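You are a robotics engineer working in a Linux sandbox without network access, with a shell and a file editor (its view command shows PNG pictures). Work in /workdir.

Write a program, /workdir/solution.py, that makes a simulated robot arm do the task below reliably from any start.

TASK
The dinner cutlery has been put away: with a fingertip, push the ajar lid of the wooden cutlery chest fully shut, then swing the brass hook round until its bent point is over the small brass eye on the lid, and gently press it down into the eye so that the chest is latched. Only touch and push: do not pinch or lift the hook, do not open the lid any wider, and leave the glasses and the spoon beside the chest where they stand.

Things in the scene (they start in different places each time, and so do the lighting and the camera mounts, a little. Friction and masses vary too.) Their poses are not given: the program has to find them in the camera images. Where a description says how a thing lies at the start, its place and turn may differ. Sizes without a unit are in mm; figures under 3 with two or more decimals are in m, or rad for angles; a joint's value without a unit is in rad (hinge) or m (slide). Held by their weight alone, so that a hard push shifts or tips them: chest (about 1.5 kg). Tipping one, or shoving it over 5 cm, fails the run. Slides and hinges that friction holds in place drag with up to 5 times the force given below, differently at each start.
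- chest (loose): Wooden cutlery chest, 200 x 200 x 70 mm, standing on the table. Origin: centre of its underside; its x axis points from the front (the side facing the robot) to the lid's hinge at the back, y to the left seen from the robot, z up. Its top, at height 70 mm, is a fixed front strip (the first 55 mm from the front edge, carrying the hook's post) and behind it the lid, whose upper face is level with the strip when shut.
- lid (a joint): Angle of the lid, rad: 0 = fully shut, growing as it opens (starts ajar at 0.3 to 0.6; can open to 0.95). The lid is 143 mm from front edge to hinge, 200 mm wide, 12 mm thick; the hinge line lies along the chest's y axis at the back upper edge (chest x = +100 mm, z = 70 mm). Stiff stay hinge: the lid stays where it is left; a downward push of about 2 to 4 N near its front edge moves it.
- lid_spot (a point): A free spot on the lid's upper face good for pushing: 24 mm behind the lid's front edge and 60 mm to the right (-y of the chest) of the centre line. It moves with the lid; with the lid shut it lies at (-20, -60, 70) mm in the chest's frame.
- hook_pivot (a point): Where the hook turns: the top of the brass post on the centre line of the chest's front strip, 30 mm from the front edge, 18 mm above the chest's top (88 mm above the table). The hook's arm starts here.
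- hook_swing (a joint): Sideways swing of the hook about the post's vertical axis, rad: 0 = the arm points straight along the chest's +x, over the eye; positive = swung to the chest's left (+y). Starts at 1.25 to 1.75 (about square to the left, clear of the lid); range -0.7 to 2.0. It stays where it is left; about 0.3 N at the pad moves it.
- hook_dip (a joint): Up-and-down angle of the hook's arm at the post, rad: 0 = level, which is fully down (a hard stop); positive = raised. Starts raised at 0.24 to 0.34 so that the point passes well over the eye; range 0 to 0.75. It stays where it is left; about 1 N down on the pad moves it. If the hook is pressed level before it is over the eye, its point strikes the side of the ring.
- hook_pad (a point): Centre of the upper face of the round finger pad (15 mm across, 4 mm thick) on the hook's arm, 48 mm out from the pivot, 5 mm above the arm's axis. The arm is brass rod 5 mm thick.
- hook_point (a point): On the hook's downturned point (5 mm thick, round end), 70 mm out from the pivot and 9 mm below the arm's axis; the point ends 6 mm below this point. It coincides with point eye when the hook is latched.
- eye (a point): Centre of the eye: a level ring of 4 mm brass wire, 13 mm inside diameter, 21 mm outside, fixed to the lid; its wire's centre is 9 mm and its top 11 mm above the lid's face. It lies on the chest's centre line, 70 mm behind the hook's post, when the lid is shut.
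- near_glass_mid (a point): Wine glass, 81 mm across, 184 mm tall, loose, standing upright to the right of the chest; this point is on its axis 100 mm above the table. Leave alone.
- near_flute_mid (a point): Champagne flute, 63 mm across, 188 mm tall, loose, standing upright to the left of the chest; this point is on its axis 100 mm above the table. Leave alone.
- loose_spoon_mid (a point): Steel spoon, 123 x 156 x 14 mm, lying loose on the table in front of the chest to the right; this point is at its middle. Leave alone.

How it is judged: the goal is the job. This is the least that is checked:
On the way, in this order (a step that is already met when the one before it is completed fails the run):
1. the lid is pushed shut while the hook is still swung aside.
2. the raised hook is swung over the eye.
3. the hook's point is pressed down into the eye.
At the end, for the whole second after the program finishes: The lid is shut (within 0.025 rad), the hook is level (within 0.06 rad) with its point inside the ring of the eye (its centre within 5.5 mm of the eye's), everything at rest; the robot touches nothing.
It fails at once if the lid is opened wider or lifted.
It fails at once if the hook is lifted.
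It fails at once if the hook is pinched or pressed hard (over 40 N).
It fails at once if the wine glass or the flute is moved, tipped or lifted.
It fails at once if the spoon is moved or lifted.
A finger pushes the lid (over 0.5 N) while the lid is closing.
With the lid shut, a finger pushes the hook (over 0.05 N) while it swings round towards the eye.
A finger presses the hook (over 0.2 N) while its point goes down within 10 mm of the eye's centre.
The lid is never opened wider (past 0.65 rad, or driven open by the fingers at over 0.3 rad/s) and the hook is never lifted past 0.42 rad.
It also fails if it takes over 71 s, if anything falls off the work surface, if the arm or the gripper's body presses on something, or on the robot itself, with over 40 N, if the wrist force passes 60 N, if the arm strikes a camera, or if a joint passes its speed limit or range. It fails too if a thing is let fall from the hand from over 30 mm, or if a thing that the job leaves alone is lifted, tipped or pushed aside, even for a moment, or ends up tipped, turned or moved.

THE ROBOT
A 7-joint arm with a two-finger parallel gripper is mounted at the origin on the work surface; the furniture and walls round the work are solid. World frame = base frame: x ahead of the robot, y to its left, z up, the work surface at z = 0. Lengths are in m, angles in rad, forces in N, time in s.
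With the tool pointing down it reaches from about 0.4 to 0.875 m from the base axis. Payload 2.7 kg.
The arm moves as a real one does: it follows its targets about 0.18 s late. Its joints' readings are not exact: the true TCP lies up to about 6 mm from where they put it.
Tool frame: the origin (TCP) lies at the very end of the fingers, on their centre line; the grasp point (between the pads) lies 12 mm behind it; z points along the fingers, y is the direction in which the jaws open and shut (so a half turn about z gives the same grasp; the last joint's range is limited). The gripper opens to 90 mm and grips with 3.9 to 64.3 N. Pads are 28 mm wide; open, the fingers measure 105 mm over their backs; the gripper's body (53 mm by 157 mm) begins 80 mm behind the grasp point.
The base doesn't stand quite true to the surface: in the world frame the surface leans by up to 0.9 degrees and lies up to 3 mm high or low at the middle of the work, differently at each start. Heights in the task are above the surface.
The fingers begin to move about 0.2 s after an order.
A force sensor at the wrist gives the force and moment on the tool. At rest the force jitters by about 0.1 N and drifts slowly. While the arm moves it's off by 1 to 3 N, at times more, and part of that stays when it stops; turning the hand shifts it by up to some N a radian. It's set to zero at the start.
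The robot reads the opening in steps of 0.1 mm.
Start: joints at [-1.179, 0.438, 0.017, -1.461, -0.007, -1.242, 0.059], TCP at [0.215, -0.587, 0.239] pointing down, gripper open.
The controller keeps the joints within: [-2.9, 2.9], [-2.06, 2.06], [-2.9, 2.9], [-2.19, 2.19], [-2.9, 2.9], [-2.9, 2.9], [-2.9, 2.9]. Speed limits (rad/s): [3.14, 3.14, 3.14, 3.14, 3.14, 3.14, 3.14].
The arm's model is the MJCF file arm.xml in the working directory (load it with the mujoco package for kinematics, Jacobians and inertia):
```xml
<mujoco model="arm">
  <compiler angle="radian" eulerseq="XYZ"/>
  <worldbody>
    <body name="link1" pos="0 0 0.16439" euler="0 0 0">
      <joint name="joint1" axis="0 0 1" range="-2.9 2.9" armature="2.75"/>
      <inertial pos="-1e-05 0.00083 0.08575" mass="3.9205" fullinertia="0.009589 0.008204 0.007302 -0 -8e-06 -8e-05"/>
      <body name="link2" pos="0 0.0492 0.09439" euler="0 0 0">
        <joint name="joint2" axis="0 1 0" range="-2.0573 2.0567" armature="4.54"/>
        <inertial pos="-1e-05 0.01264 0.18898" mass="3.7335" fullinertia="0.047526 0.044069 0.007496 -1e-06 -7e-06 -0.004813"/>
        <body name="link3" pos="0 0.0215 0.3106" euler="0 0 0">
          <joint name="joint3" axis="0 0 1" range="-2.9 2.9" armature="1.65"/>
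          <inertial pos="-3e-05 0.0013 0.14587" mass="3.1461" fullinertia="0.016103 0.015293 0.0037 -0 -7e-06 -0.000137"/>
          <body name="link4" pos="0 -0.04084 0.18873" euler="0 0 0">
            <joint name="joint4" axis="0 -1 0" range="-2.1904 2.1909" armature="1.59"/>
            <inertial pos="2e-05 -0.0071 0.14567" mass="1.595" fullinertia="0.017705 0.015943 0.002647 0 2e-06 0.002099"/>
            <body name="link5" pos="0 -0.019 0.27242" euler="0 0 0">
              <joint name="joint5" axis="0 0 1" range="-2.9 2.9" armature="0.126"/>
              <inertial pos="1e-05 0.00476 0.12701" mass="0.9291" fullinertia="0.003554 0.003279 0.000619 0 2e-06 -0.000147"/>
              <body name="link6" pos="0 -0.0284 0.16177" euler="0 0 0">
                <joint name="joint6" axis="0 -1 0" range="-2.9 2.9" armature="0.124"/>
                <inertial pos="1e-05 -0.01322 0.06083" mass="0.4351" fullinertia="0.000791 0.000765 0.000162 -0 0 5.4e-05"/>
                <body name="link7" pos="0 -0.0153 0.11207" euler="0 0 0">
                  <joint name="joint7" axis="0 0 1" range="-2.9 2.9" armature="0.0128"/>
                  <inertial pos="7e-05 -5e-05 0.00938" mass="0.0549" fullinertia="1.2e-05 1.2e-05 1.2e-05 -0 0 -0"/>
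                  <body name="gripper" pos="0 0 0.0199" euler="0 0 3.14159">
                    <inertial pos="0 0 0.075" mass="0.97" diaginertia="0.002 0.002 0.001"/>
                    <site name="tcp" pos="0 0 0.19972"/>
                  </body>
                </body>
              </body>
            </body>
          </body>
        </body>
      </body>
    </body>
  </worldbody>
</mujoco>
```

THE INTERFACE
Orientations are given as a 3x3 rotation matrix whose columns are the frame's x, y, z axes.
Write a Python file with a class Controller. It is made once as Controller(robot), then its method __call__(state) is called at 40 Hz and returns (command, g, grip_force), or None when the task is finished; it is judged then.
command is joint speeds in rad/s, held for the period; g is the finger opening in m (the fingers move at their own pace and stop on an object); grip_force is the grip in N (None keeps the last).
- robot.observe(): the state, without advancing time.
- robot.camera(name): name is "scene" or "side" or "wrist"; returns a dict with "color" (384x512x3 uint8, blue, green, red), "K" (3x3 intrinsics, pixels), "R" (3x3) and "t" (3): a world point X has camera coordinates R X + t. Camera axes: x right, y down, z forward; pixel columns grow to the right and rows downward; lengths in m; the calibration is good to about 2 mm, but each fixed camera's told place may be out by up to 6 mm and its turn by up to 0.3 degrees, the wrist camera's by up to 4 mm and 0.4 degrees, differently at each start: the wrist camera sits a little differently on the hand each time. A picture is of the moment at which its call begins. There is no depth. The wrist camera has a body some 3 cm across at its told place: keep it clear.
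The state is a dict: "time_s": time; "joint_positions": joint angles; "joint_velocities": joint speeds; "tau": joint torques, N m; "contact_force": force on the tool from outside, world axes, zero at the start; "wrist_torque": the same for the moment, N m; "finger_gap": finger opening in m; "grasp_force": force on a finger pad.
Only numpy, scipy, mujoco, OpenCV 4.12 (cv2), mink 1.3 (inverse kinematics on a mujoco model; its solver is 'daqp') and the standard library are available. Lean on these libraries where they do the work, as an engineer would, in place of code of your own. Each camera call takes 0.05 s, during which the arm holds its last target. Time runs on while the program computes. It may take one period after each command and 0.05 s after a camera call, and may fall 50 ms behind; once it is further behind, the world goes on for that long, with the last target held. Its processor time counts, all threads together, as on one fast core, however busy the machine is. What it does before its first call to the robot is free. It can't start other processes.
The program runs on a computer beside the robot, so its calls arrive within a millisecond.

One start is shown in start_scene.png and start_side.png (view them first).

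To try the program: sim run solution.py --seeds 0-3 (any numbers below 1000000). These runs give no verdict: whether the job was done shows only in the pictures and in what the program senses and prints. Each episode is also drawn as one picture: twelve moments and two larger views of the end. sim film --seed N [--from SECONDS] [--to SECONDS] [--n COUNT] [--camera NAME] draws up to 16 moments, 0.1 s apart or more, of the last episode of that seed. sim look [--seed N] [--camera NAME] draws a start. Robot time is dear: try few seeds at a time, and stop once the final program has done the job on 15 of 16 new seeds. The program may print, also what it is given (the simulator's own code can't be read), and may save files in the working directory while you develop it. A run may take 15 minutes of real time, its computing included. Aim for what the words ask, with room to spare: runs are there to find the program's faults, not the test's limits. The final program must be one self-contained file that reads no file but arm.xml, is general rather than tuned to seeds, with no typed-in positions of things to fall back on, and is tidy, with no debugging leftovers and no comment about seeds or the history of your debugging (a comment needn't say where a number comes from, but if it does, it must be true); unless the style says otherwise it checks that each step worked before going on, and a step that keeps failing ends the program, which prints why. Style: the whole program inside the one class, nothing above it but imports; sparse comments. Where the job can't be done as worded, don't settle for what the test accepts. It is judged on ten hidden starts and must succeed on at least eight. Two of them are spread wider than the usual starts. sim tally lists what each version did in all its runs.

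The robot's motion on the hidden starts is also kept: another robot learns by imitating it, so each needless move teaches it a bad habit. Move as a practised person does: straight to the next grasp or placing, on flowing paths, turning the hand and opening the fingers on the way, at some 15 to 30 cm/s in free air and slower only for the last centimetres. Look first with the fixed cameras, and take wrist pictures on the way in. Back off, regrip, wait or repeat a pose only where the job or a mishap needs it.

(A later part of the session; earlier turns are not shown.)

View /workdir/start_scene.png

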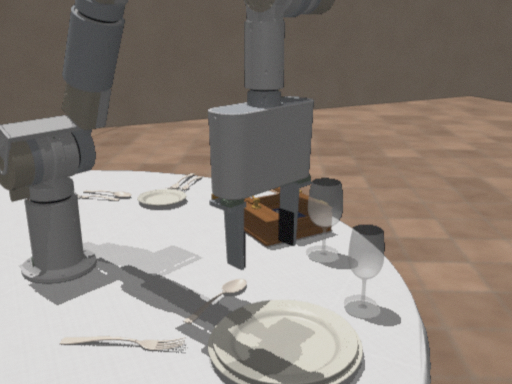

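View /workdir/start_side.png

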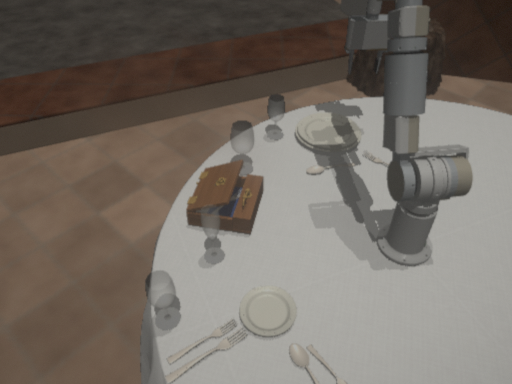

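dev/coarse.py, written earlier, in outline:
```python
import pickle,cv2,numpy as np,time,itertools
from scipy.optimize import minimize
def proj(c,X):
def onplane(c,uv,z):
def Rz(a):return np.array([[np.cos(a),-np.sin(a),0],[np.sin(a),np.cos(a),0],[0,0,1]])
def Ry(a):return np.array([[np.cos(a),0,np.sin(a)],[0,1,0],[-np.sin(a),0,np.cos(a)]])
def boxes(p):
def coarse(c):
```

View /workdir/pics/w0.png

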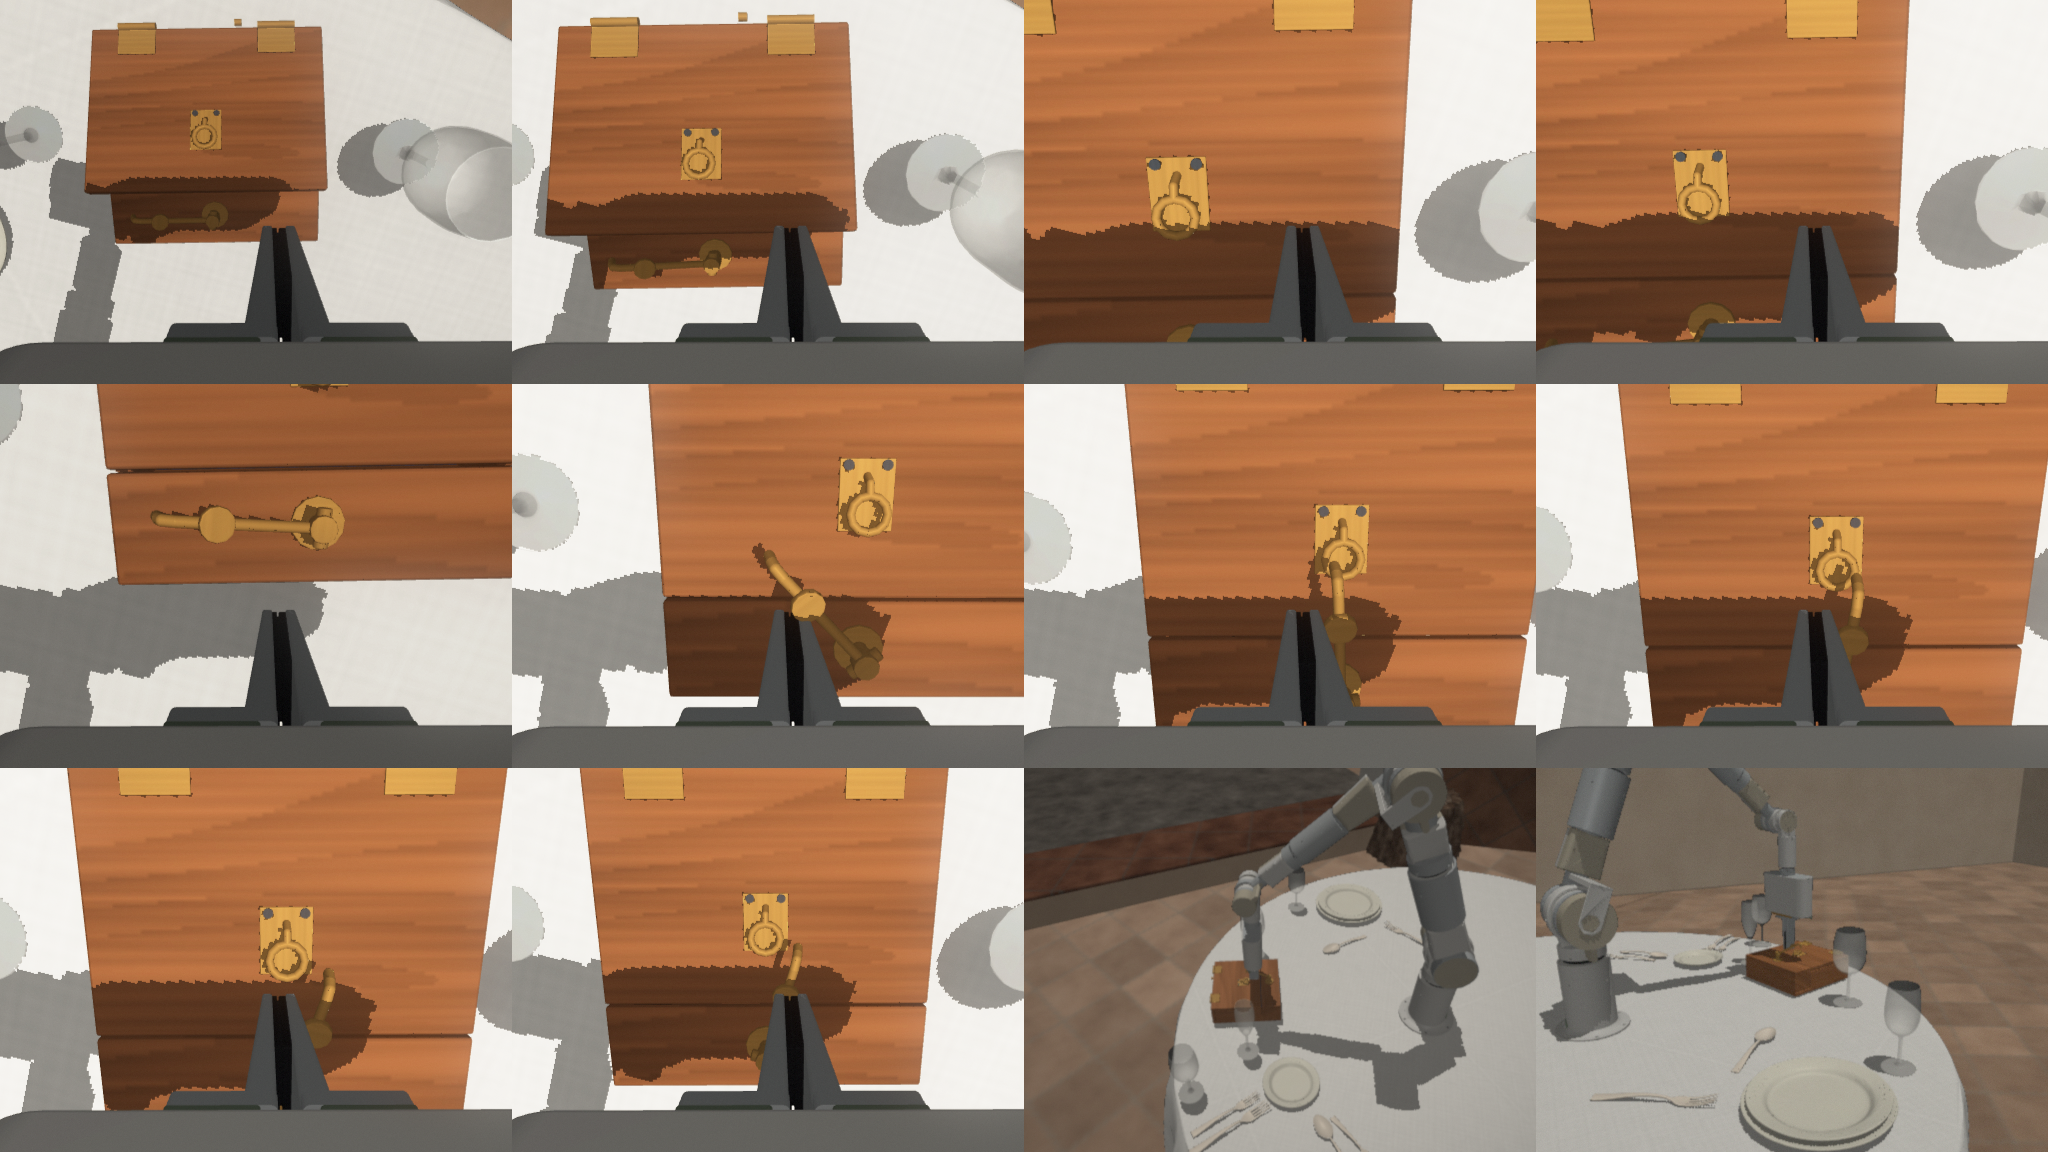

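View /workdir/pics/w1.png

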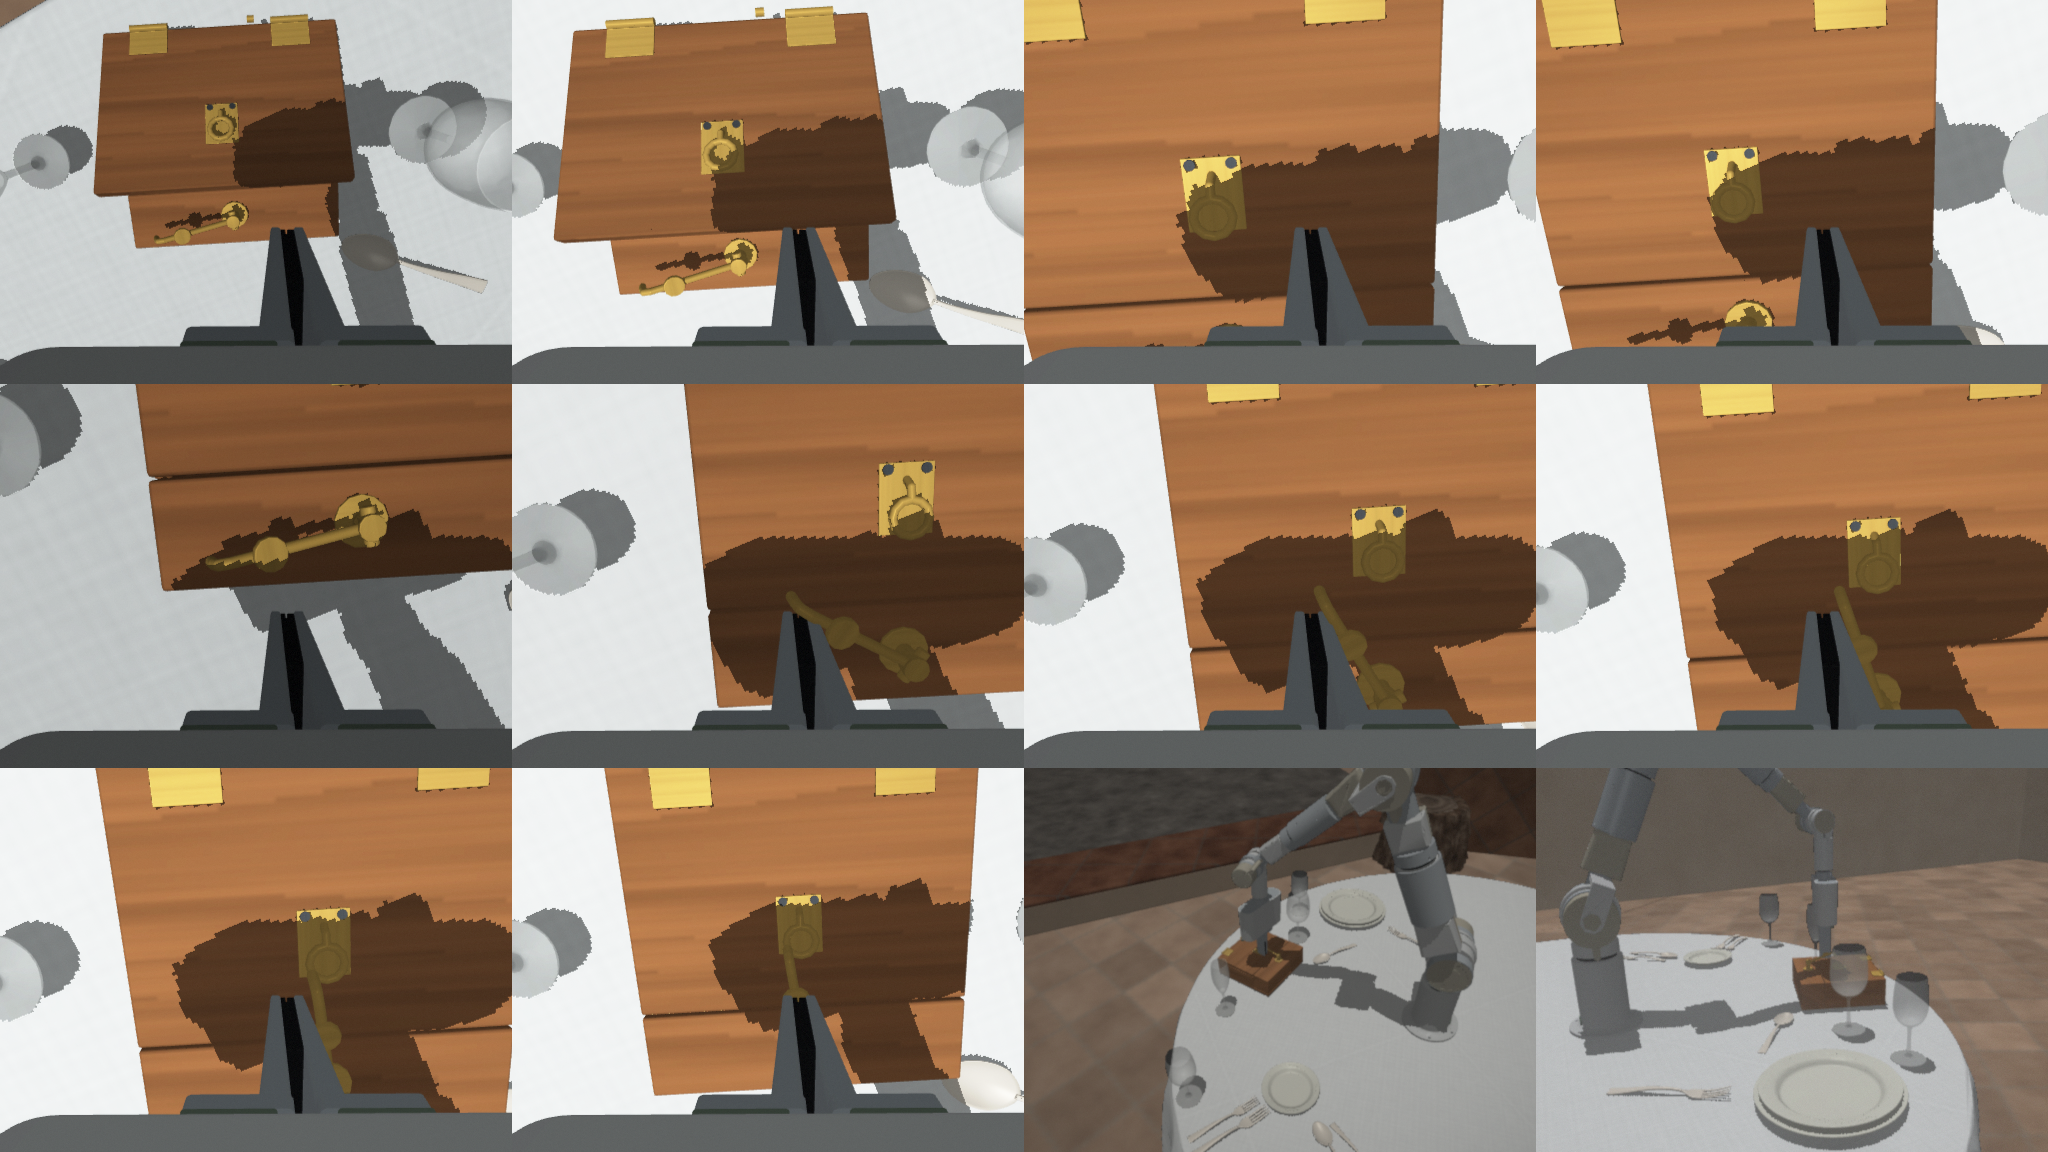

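```bash
cd /workdir; cat > dev/m4.py <<'E'
import pickle,cv2,numpy as np,glob
rows=[]
for j,f in enumerate(sorted(glob.glob('data/ex_*'))):
    c,L,P=pickle.load(open(f,'rb'))
    r=[]
    for k in (6,8):
        im=P[k]['wrist']['color'][100:330,220:400]
        h=cv2.cvtColor(im.astype(np.float32)/255,cv2.COLOR_BGR2HSV)
        o=cv2.applyColorMap(np.clip((h[...,0]-10)*6,0,255).astype(np.uint8),cv2.COLORMAP_JET);o[h[...,1]<.3]=0
        r+=[im,o]
    rows.append(np.hstack(r))
    print(np.histogram(h[...,0][h[...,1]>.3],np.arange(10,60,2))[0], np.histogram(h[...,1],np.arange(0,1,.05))[0])
cv2.imwrite('pics/m.png',cv2.resize(np.vstack(rows),None,fx=2.4,fy=2.4,interpolation=cv2.INTER_NEAREST))
E
python3 dev/m4.py
```

View /workdir/pics/m.png

```text
[   19    14    28    42    55  1703 22051  5818   174    98   198  1533
  2145   842     4     3     1     0     0     0     0     0     0     0] [ 4717   930   291   323   198   129   132   127    96   129   123   112
 28698  5395     0     0     0     0     0]
[    0     0     0     2     0    22  2924 16970  9584   157    43    66
    87    76  1111  3211   322   171    14     0     0     0     0     0] [  137  3247  2159   424   257   237   129    99    31    65   175 29481
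  4958     1     0     0     0     0     0]
[    0     0     0     0     1     0   105  3952 21779  4338    77    77
   296  3655   597    43     5     1     0     1     0     0     0     0] [ 2538  2524   357   317   239   189   116   122    84   102    80   728
 33321   675     3     1     0     0     0]
```

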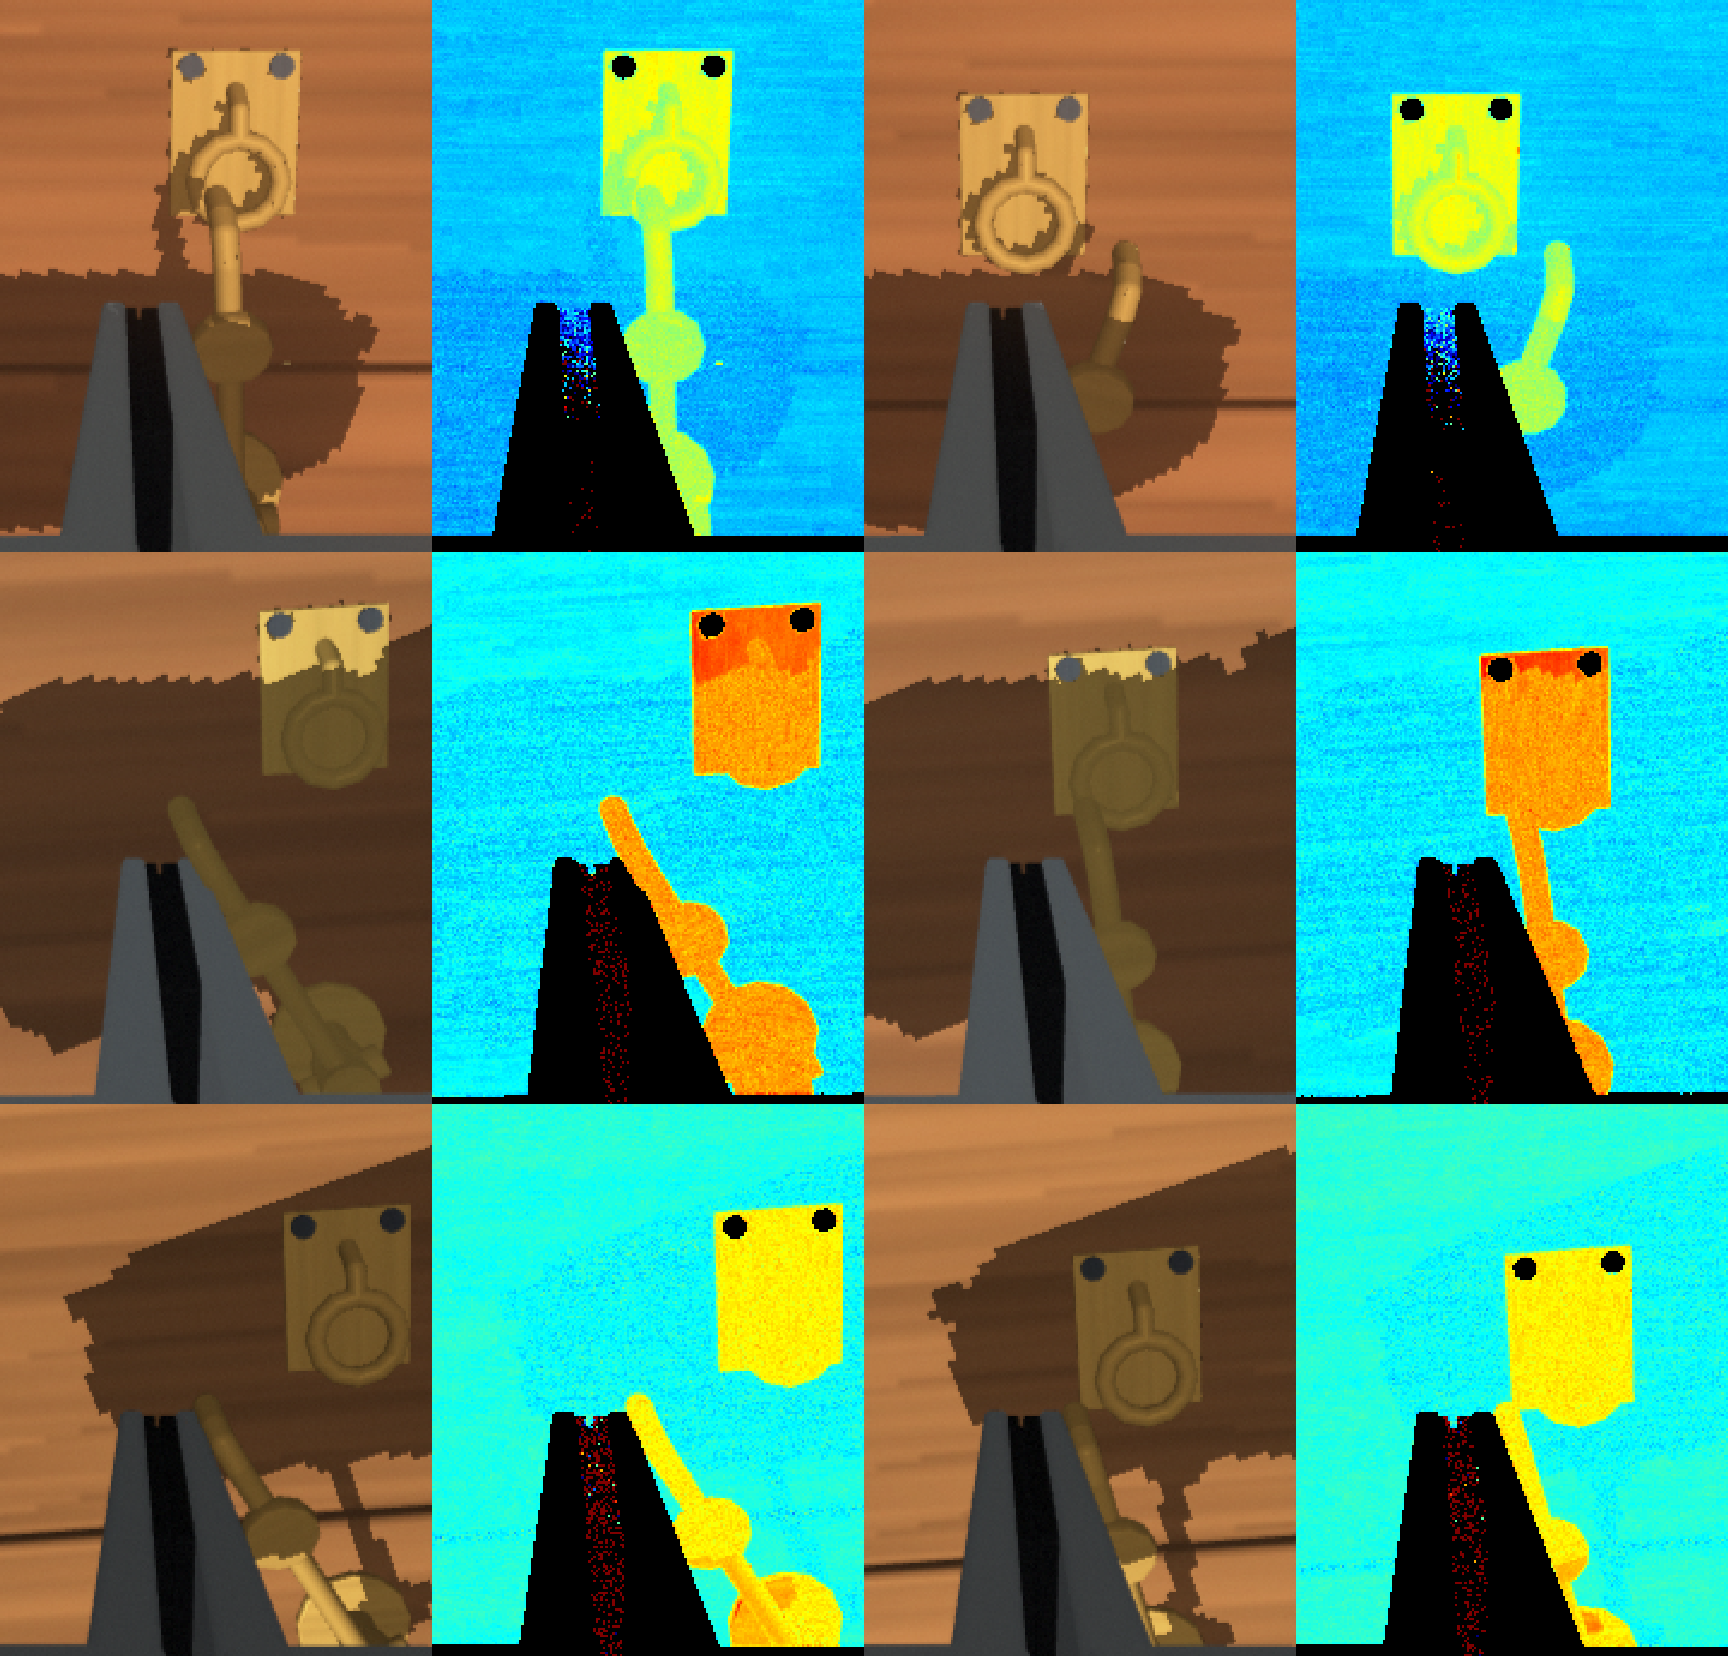

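```bash
cd /workdir; cat > dev/edge.py <<'E'
import sys;sys.path.insert(0,'dev')
from coarse import *
import glob
from scipy.optimize import least_squares
from scipy.spatial.transform import Rotation as Rot
np.set_printoptions(precision=4,suppress=True,linewidth=200)
def seg(a,b,n):
    a,b=np.array(a,float),np.array(b,float);P=np.linspace(a,b,n);return np.stack([P,P+(b-a)*1e-3],1)
lidE=np.concatenate([seg((-.04,.1,.07),(.095,.1,.07),25),seg((.1,.095,.07),(.1,-.095,.07),30),seg((.095,-.1,.07),(-.04,-.1,.07),25),seg((-.043,-.1,.07),(-.043,.1,.07),30)])
bodE=np.concatenate([seg((-.097,.1,.07),(-.048,.1,.07),12),seg((-.048,-.1,.07),(-.097,-.1,.07),12),seg((-.1,-.095,.07),(-.1,.095,.07),30)])
H=np.array([.1,0,.07])
def world(p,X):return X@Rot.from_euler('xyz',[p[4],p[5],p[3]]).as_matrix().T+p[:3]
def pts(p):return world(p,np.concatenate([(lidE-H)@Ry(p[6]).T+H,bodE]))
def fit(c,p0,sig):
    F=np.clip(cv2.cvtColor(c['color'].astype(np.float32),cv2.COLOR_BGR2HSV)[...,1],.1,.55)
    p=p0.copy()
    for w in (22,8,4):
        U=proj(c,pts(p));t=U[:,1]-U[:,0];t/=np.linalg.norm(t,axis=1)[:,None];n=np.c_[t[:,1],-t[:,0]]
        s=np.arange(-w,w+1);G=(U[:,0,None]+s[:,None]*n[:,None]).astype(np.float32)
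        V=cv2.remap(F,G,None,cv2.INTER_LINEAR,borderValue=np.nan)
        D=np.nan_to_num(V[:,:-1]-V[:,1:]);k=np.argmax(D[:,:-2]+D[:,1:-1]+D[:,2:],1)
        d=np.take_along_axis(D,k[:,None]+np.arange(3),1);ok=(d.sum(1)>.2)&(U[:,0,1]<315)&~((abs(U[:,0,0]-285)<50)&(U[:,0,1]>215))
        off=s[k]+.5+(d@np.arange(3))/np.maximum(d.sum(1),1e-6)
        T=U[:,0]+off[:,None]*n
        f=lambda q:np.r_[((proj(c,pts(q)[:,0])-T)*n).sum(1)[ok],(q-p0)/sig*.5]
        r=least_squares(f,p,loss='cauchy',f_scale=w/6,x_scale=sig,max_nfev=8);p=r.x
    return p,ok.sum(),np.median(abs(r.fun)),T[ok]
if __name__=='__main__':
  rows=[]
  for f in sorted(glob.glob('data/ex_*')):
    c,L,P=pickle.load(open(f,'rb'));p=np.array([c[0],c[1],0,c[2],0,0,c[3]]);print(p);row=[]
    for k,pic in enumerate(P):
        w=pic['wrist'];sig=np.array([.01,.01,.005,.1,.01,.01,.2])
        if k>=2:p[6]=0;sig[6]=1e-3
        t=time.time();p,n,e,T=fit(w,p,sig);print(k,p,n,round(e,2),round(time.time()-t,3))
        if k in(4,5,9):
            z=.071
            g=np.stack(np.meshgrid(np.arange(.04,-.1,-.00025),np.arange(.085,-.035,-.00025),z,indexing='ij'),-1)[:,:,0]
            im=cv2.remap(w['color'],proj(w,world(p,g)).astype(np.float32),None,cv2.INTER_LINEAR)
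            im[::40,::4]=255;im[::4,20::40]=255;row.append(im)
            h=cv2.cvtColor(im.astype(np.float32),cv2.COLOR_BGR2HSV);m=(h[...,0]>np.median(h[...,0])+6)&(h[...,1]>.4)
            if k==5:
                m=cv2.morphologyEx(m.astype(np.uint8),cv2.MORPH_CLOSE,np.ones((3,3)))[:230,250:430]
                a=np.where(m.sum(1)>20)[0];b=np.where(m.sum(0)>40)[0];print(' plate x',40-a[[0,-1]]*.25,'y',85-(b[[0,-1]]+250)*.25, 40-np.where(m.sum(1)>90)[0][-1]*.25)
        if k==3:
            S=cv2.cvtColor(w['color'],cv2.COLOR_BGR2HSV);m=(S[...,1]<80)|(S[...,2]<25)
            for r in (225,226,227,228,229,230,232,240,260,280,300):
                a=np.where(m[r,240:340])[0]+240
                if len(a):
                    uv=np.array([[a[0]-.5,r],[a[-1]+.5,r]]);d=np.c_[uv,[1,1]]@np.linalg.inv(w['K']).T@np.array([[0.0003,-0.9644,-0.2646],[1,.0002,.0005],[-.0004,-.2646,.9644]]).T
                    C=np.array([.0793,-.008,-.1792]);print('  ',r,a[[0,-1]],(C+d*((.014-C[0])/d[:,:1])).ravel()*1e3,(C+d*(-C[2]/d[:,2:]))[0,0]*1e3)
    rows.append(np.hstack(row))
  cv2.imwrite('pics/m.png',np.vstack(rows))
E
python3 dev/edge.py
```

View /workdir/pics/m.png

```text
[0.5399 0.0551 0.     0.3154 0.     0.     0.3102]
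0 [ 0.5331  0.0659 -0.0063  0.3282  0.0043  0.0118  0.3996] 111 0.11 0.021
1 [ 0.533   0.0665 -0.0058  0.3289  0.007   0.0125  0.3993] 102 0.1 0.017
2 [ 0.5329  0.0667 -0.0058  0.3311  0.007   0.0125 -0.0001] 25 0.09 0.013
3 [ 0.533   0.0666 -0.0058  0.3316  0.007   0.0125 -0.0001] 29 0.11 0.012
   226 [263 293] [14.     -9.1824 -5.981  14.      4.5417 -5.9756] 11.745281325475643
   227 [263 294] [14.     -9.1746 -7.2225 14.      4.9001 -7.217 ] 11.257602289219736
   228 [262 294] [14.     -9.6039 -8.4482 14.      4.817  -8.4426] 10.769195373975277
   229 [262 295] [14.     -9.5936 -9.6579 14.      5.1691 -9.6523] 10.280194545220485
   230 [262 295] [ 14.      -9.5833 -10.8523  14.       5.0853 -10.8468] 9.79053057642139
   232 [262 296] [ 14.      -9.5632 -13.1959  14.       5.3468 -13.1905] 8.809207815608913
   240 [260 299] [ 14.     -10.2988 -22.0091  14.       5.9247 -22.0039] 4.856995639182779
   260 [257 306] [ 14.     -11.1379 -40.7419  14.       6.972  -40.7377] -5.2148392474679754
   280 [253 313] [ 14.     -12.142  -55.854   14.       7.8169 -55.8507] -15.56940660247598
   300 [249 320] [ 14.     -12.9692 -68.3025  14.       8.5129 -68.3002] -26.218713755001552
4 [ 0.5332  0.0686 -0.0073  0.3303  0.0134  0.0155 -0.0002] 55 0.1 0.019
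5 [ 0.5371  0.0695 -0.0027  0.3164  0.0053  0.0146 -0.    ] 51 0.08 0.017
 plate x [ 23.75 -12.25] y [ 13.75 -12.  ] -10.0
6 [ 0.5367  0.07   -0.0048  0.3176  0.0105  0.0176  0.0003] 43 0.1 0.017
7 [ 0.5368  0.07   -0.005   0.3176  0.0105  0.0176  0.0004] 52 0.07 0.014
8 [ 0.5361  0.0696 -0.0051  0.318   0.005   0.0186  0.0001] 60 0.07 0.016
9 [ 0.535   0.0691 -0.0054  0.3178  0.0013  0.0187 -0.    ] 81 0.06 0.018
[ 0.5433 -0.0901  0.     -0.3828  0.      0.      0.5731]
0 [ 0.5414 -0.0929 -0.0024 -0.3239  0.0108 -0.0008  0.5503] 114 0.16 0.018
1 [ 0.5412 -0.0928 -0.0016 -0.3224  0.0098  0.0007  0.5477] 114 0.18 0.019
2 [ 0.5421 -0.0932 -0.0017 -0.3191  0.0099  0.0007 -0.0003] 27 0.08 0.014
3 [ 0.5426 -0.093  -0.0013 -0.322   0.0165  0.0077 -0.0002] 45 0.08 0.016
   227 [272 301] [14.     -5.2163 -7.221  14.      7.9792 -7.2158] 11.258213218472966
   228 [271 302] [14.     -5.6711 -8.4467 14.      8.3132 -8.4413] 10.769802216672995
   229 [271 303] [14.     -5.686  -9.6565 14.      8.6429 -9.651 ] 10.28079729097503
   230 [271 303] [ 14.      -5.7007 -10.8508  14.       8.537  -10.8455] 9.791129213559097
   232 [270 304] [ 14.      -6.1554 -13.1947  14.       8.7551 -13.1893] 8.80973260150407
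   240 [269 308] [ 14.      -6.6487 -22.008   14.       9.5753 -22.0027] 4.857552537766888
   260 [267 316] [ 14.      -7.5162 -40.7411  14.      10.5944 -40.7368] -5.214317290339069
   280 [265 324] [ 14.      -8.216  -55.8534  14.      11.4164 -55.8501] -15.568903297809896
   300 [262 333] [ 14.      -9.0908 -68.3021  14.      12.392  -68.2997] -26.218309724392665
4 [ 0.5435 -0.0941  0.0027 -0.3226  0.0138  0.0055  0.    ] 46 0.13 0.015
5 [ 0.5542 -0.1018  0.0201 -0.3219  0.0117  0.0068 -0.    ] 40 0.12 0.015
 plate x [ 11.75 -17.25] y [22.25 -1.25] -17.25
6 [ 0.552  -0.1033  0.0201 -0.3225  0.0118  0.0067 -0.    ] 27 0.09 0.014
7 [ 0.5515 -0.1041  0.0201 -0.3223  0.0119  0.0067  0.    ] 27 0.05 0.012
8 [ 0.5593 -0.1072  0.0192 -0.3219  0.0116  0.0068 -0.    ] 27 0.07 0.011
9 [ 0.5472 -0.0994  0.0096 -0.323   0.0105  0.0035  0.0001] 42 0.08 0.015
[ 0.5592 -0.0598  0.     -0.3488  0.      0.      0.4372]
0 [ 0.5465 -0.0668 -0.007  -0.2758  0.0042 -0.005   0.4869] 111 0.12 0.017
1 [ 0.5465 -0.066  -0.0064 -0.2753  0.004  -0.0055  0.4837] 114 0.12 0.016
2 [ 0.5475 -0.0648 -0.0057 -0.27    0.007  -0.0067 -0.    ] 31 0.06 0.012
3 [ 0.5469 -0.0648 -0.006  -0.2734  0.0104  0.0011 -0.0001] 58 0.08 0.015
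   228 [271 301] [14.     -5.6711 -8.4467 14.      7.8762 -8.4415] 10.769802216672995
   229 [270 301] [14.     -6.1202 -9.6566 14.      7.7745 -9.6514] 10.2807303186757
   230 [270 302] [ 14.      -6.1321 -10.851   14.       8.1055 -10.8457] 9.791062697776132
   232 [270 302] [ 14.      -6.1554 -13.1947  14.       7.903  -13.1896] 8.80973260150407
   240 [269 306] [ 14.      -6.6487 -22.008   14.       8.7641 -22.003 ] 4.857552537766888
   260 [266 313] [ 14.      -7.8784 -40.7412  14.       9.5076 -40.7371] -5.214369486543468
   280 [263 321] [ 14.      -8.8703 -55.8535  14.      10.4347 -55.8503] -15.568987182810925
   300 [260 329] [ 14.      -9.6875 -68.3022  14.      11.1984 -68.2999] -26.218371883683645
4 [ 0.5511 -0.0692  0.0069 -0.2735  0.0086  0.0005 -0.    ] 37 0.1 0.016
5 [ 0.5537 -0.0693  0.0067 -0.2741  0.0085  0.0006  0.    ] 29 0.11 0.014
 plate x [ 18.75 -16.25] y [18.   -6.75] -13.25
6 [ 0.5533 -0.0705  0.0066 -0.2749  0.0085  0.0006  0.0001] 27 0.09 0.015
7 [ 0.5596 -0.0726  0.0059 -0.2755  0.0083  0.0007  0.    ] 27 0.1 0.013
8 [ 0.5573 -0.0725  0.0061 -0.2751  0.0084  0.0007  0.    ] 27 0.06 0.014
9 [ 0.5469 -0.0655 -0.006  -0.2743  0.0081  0.0024  0.    ] 84 0.08 0.014
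```

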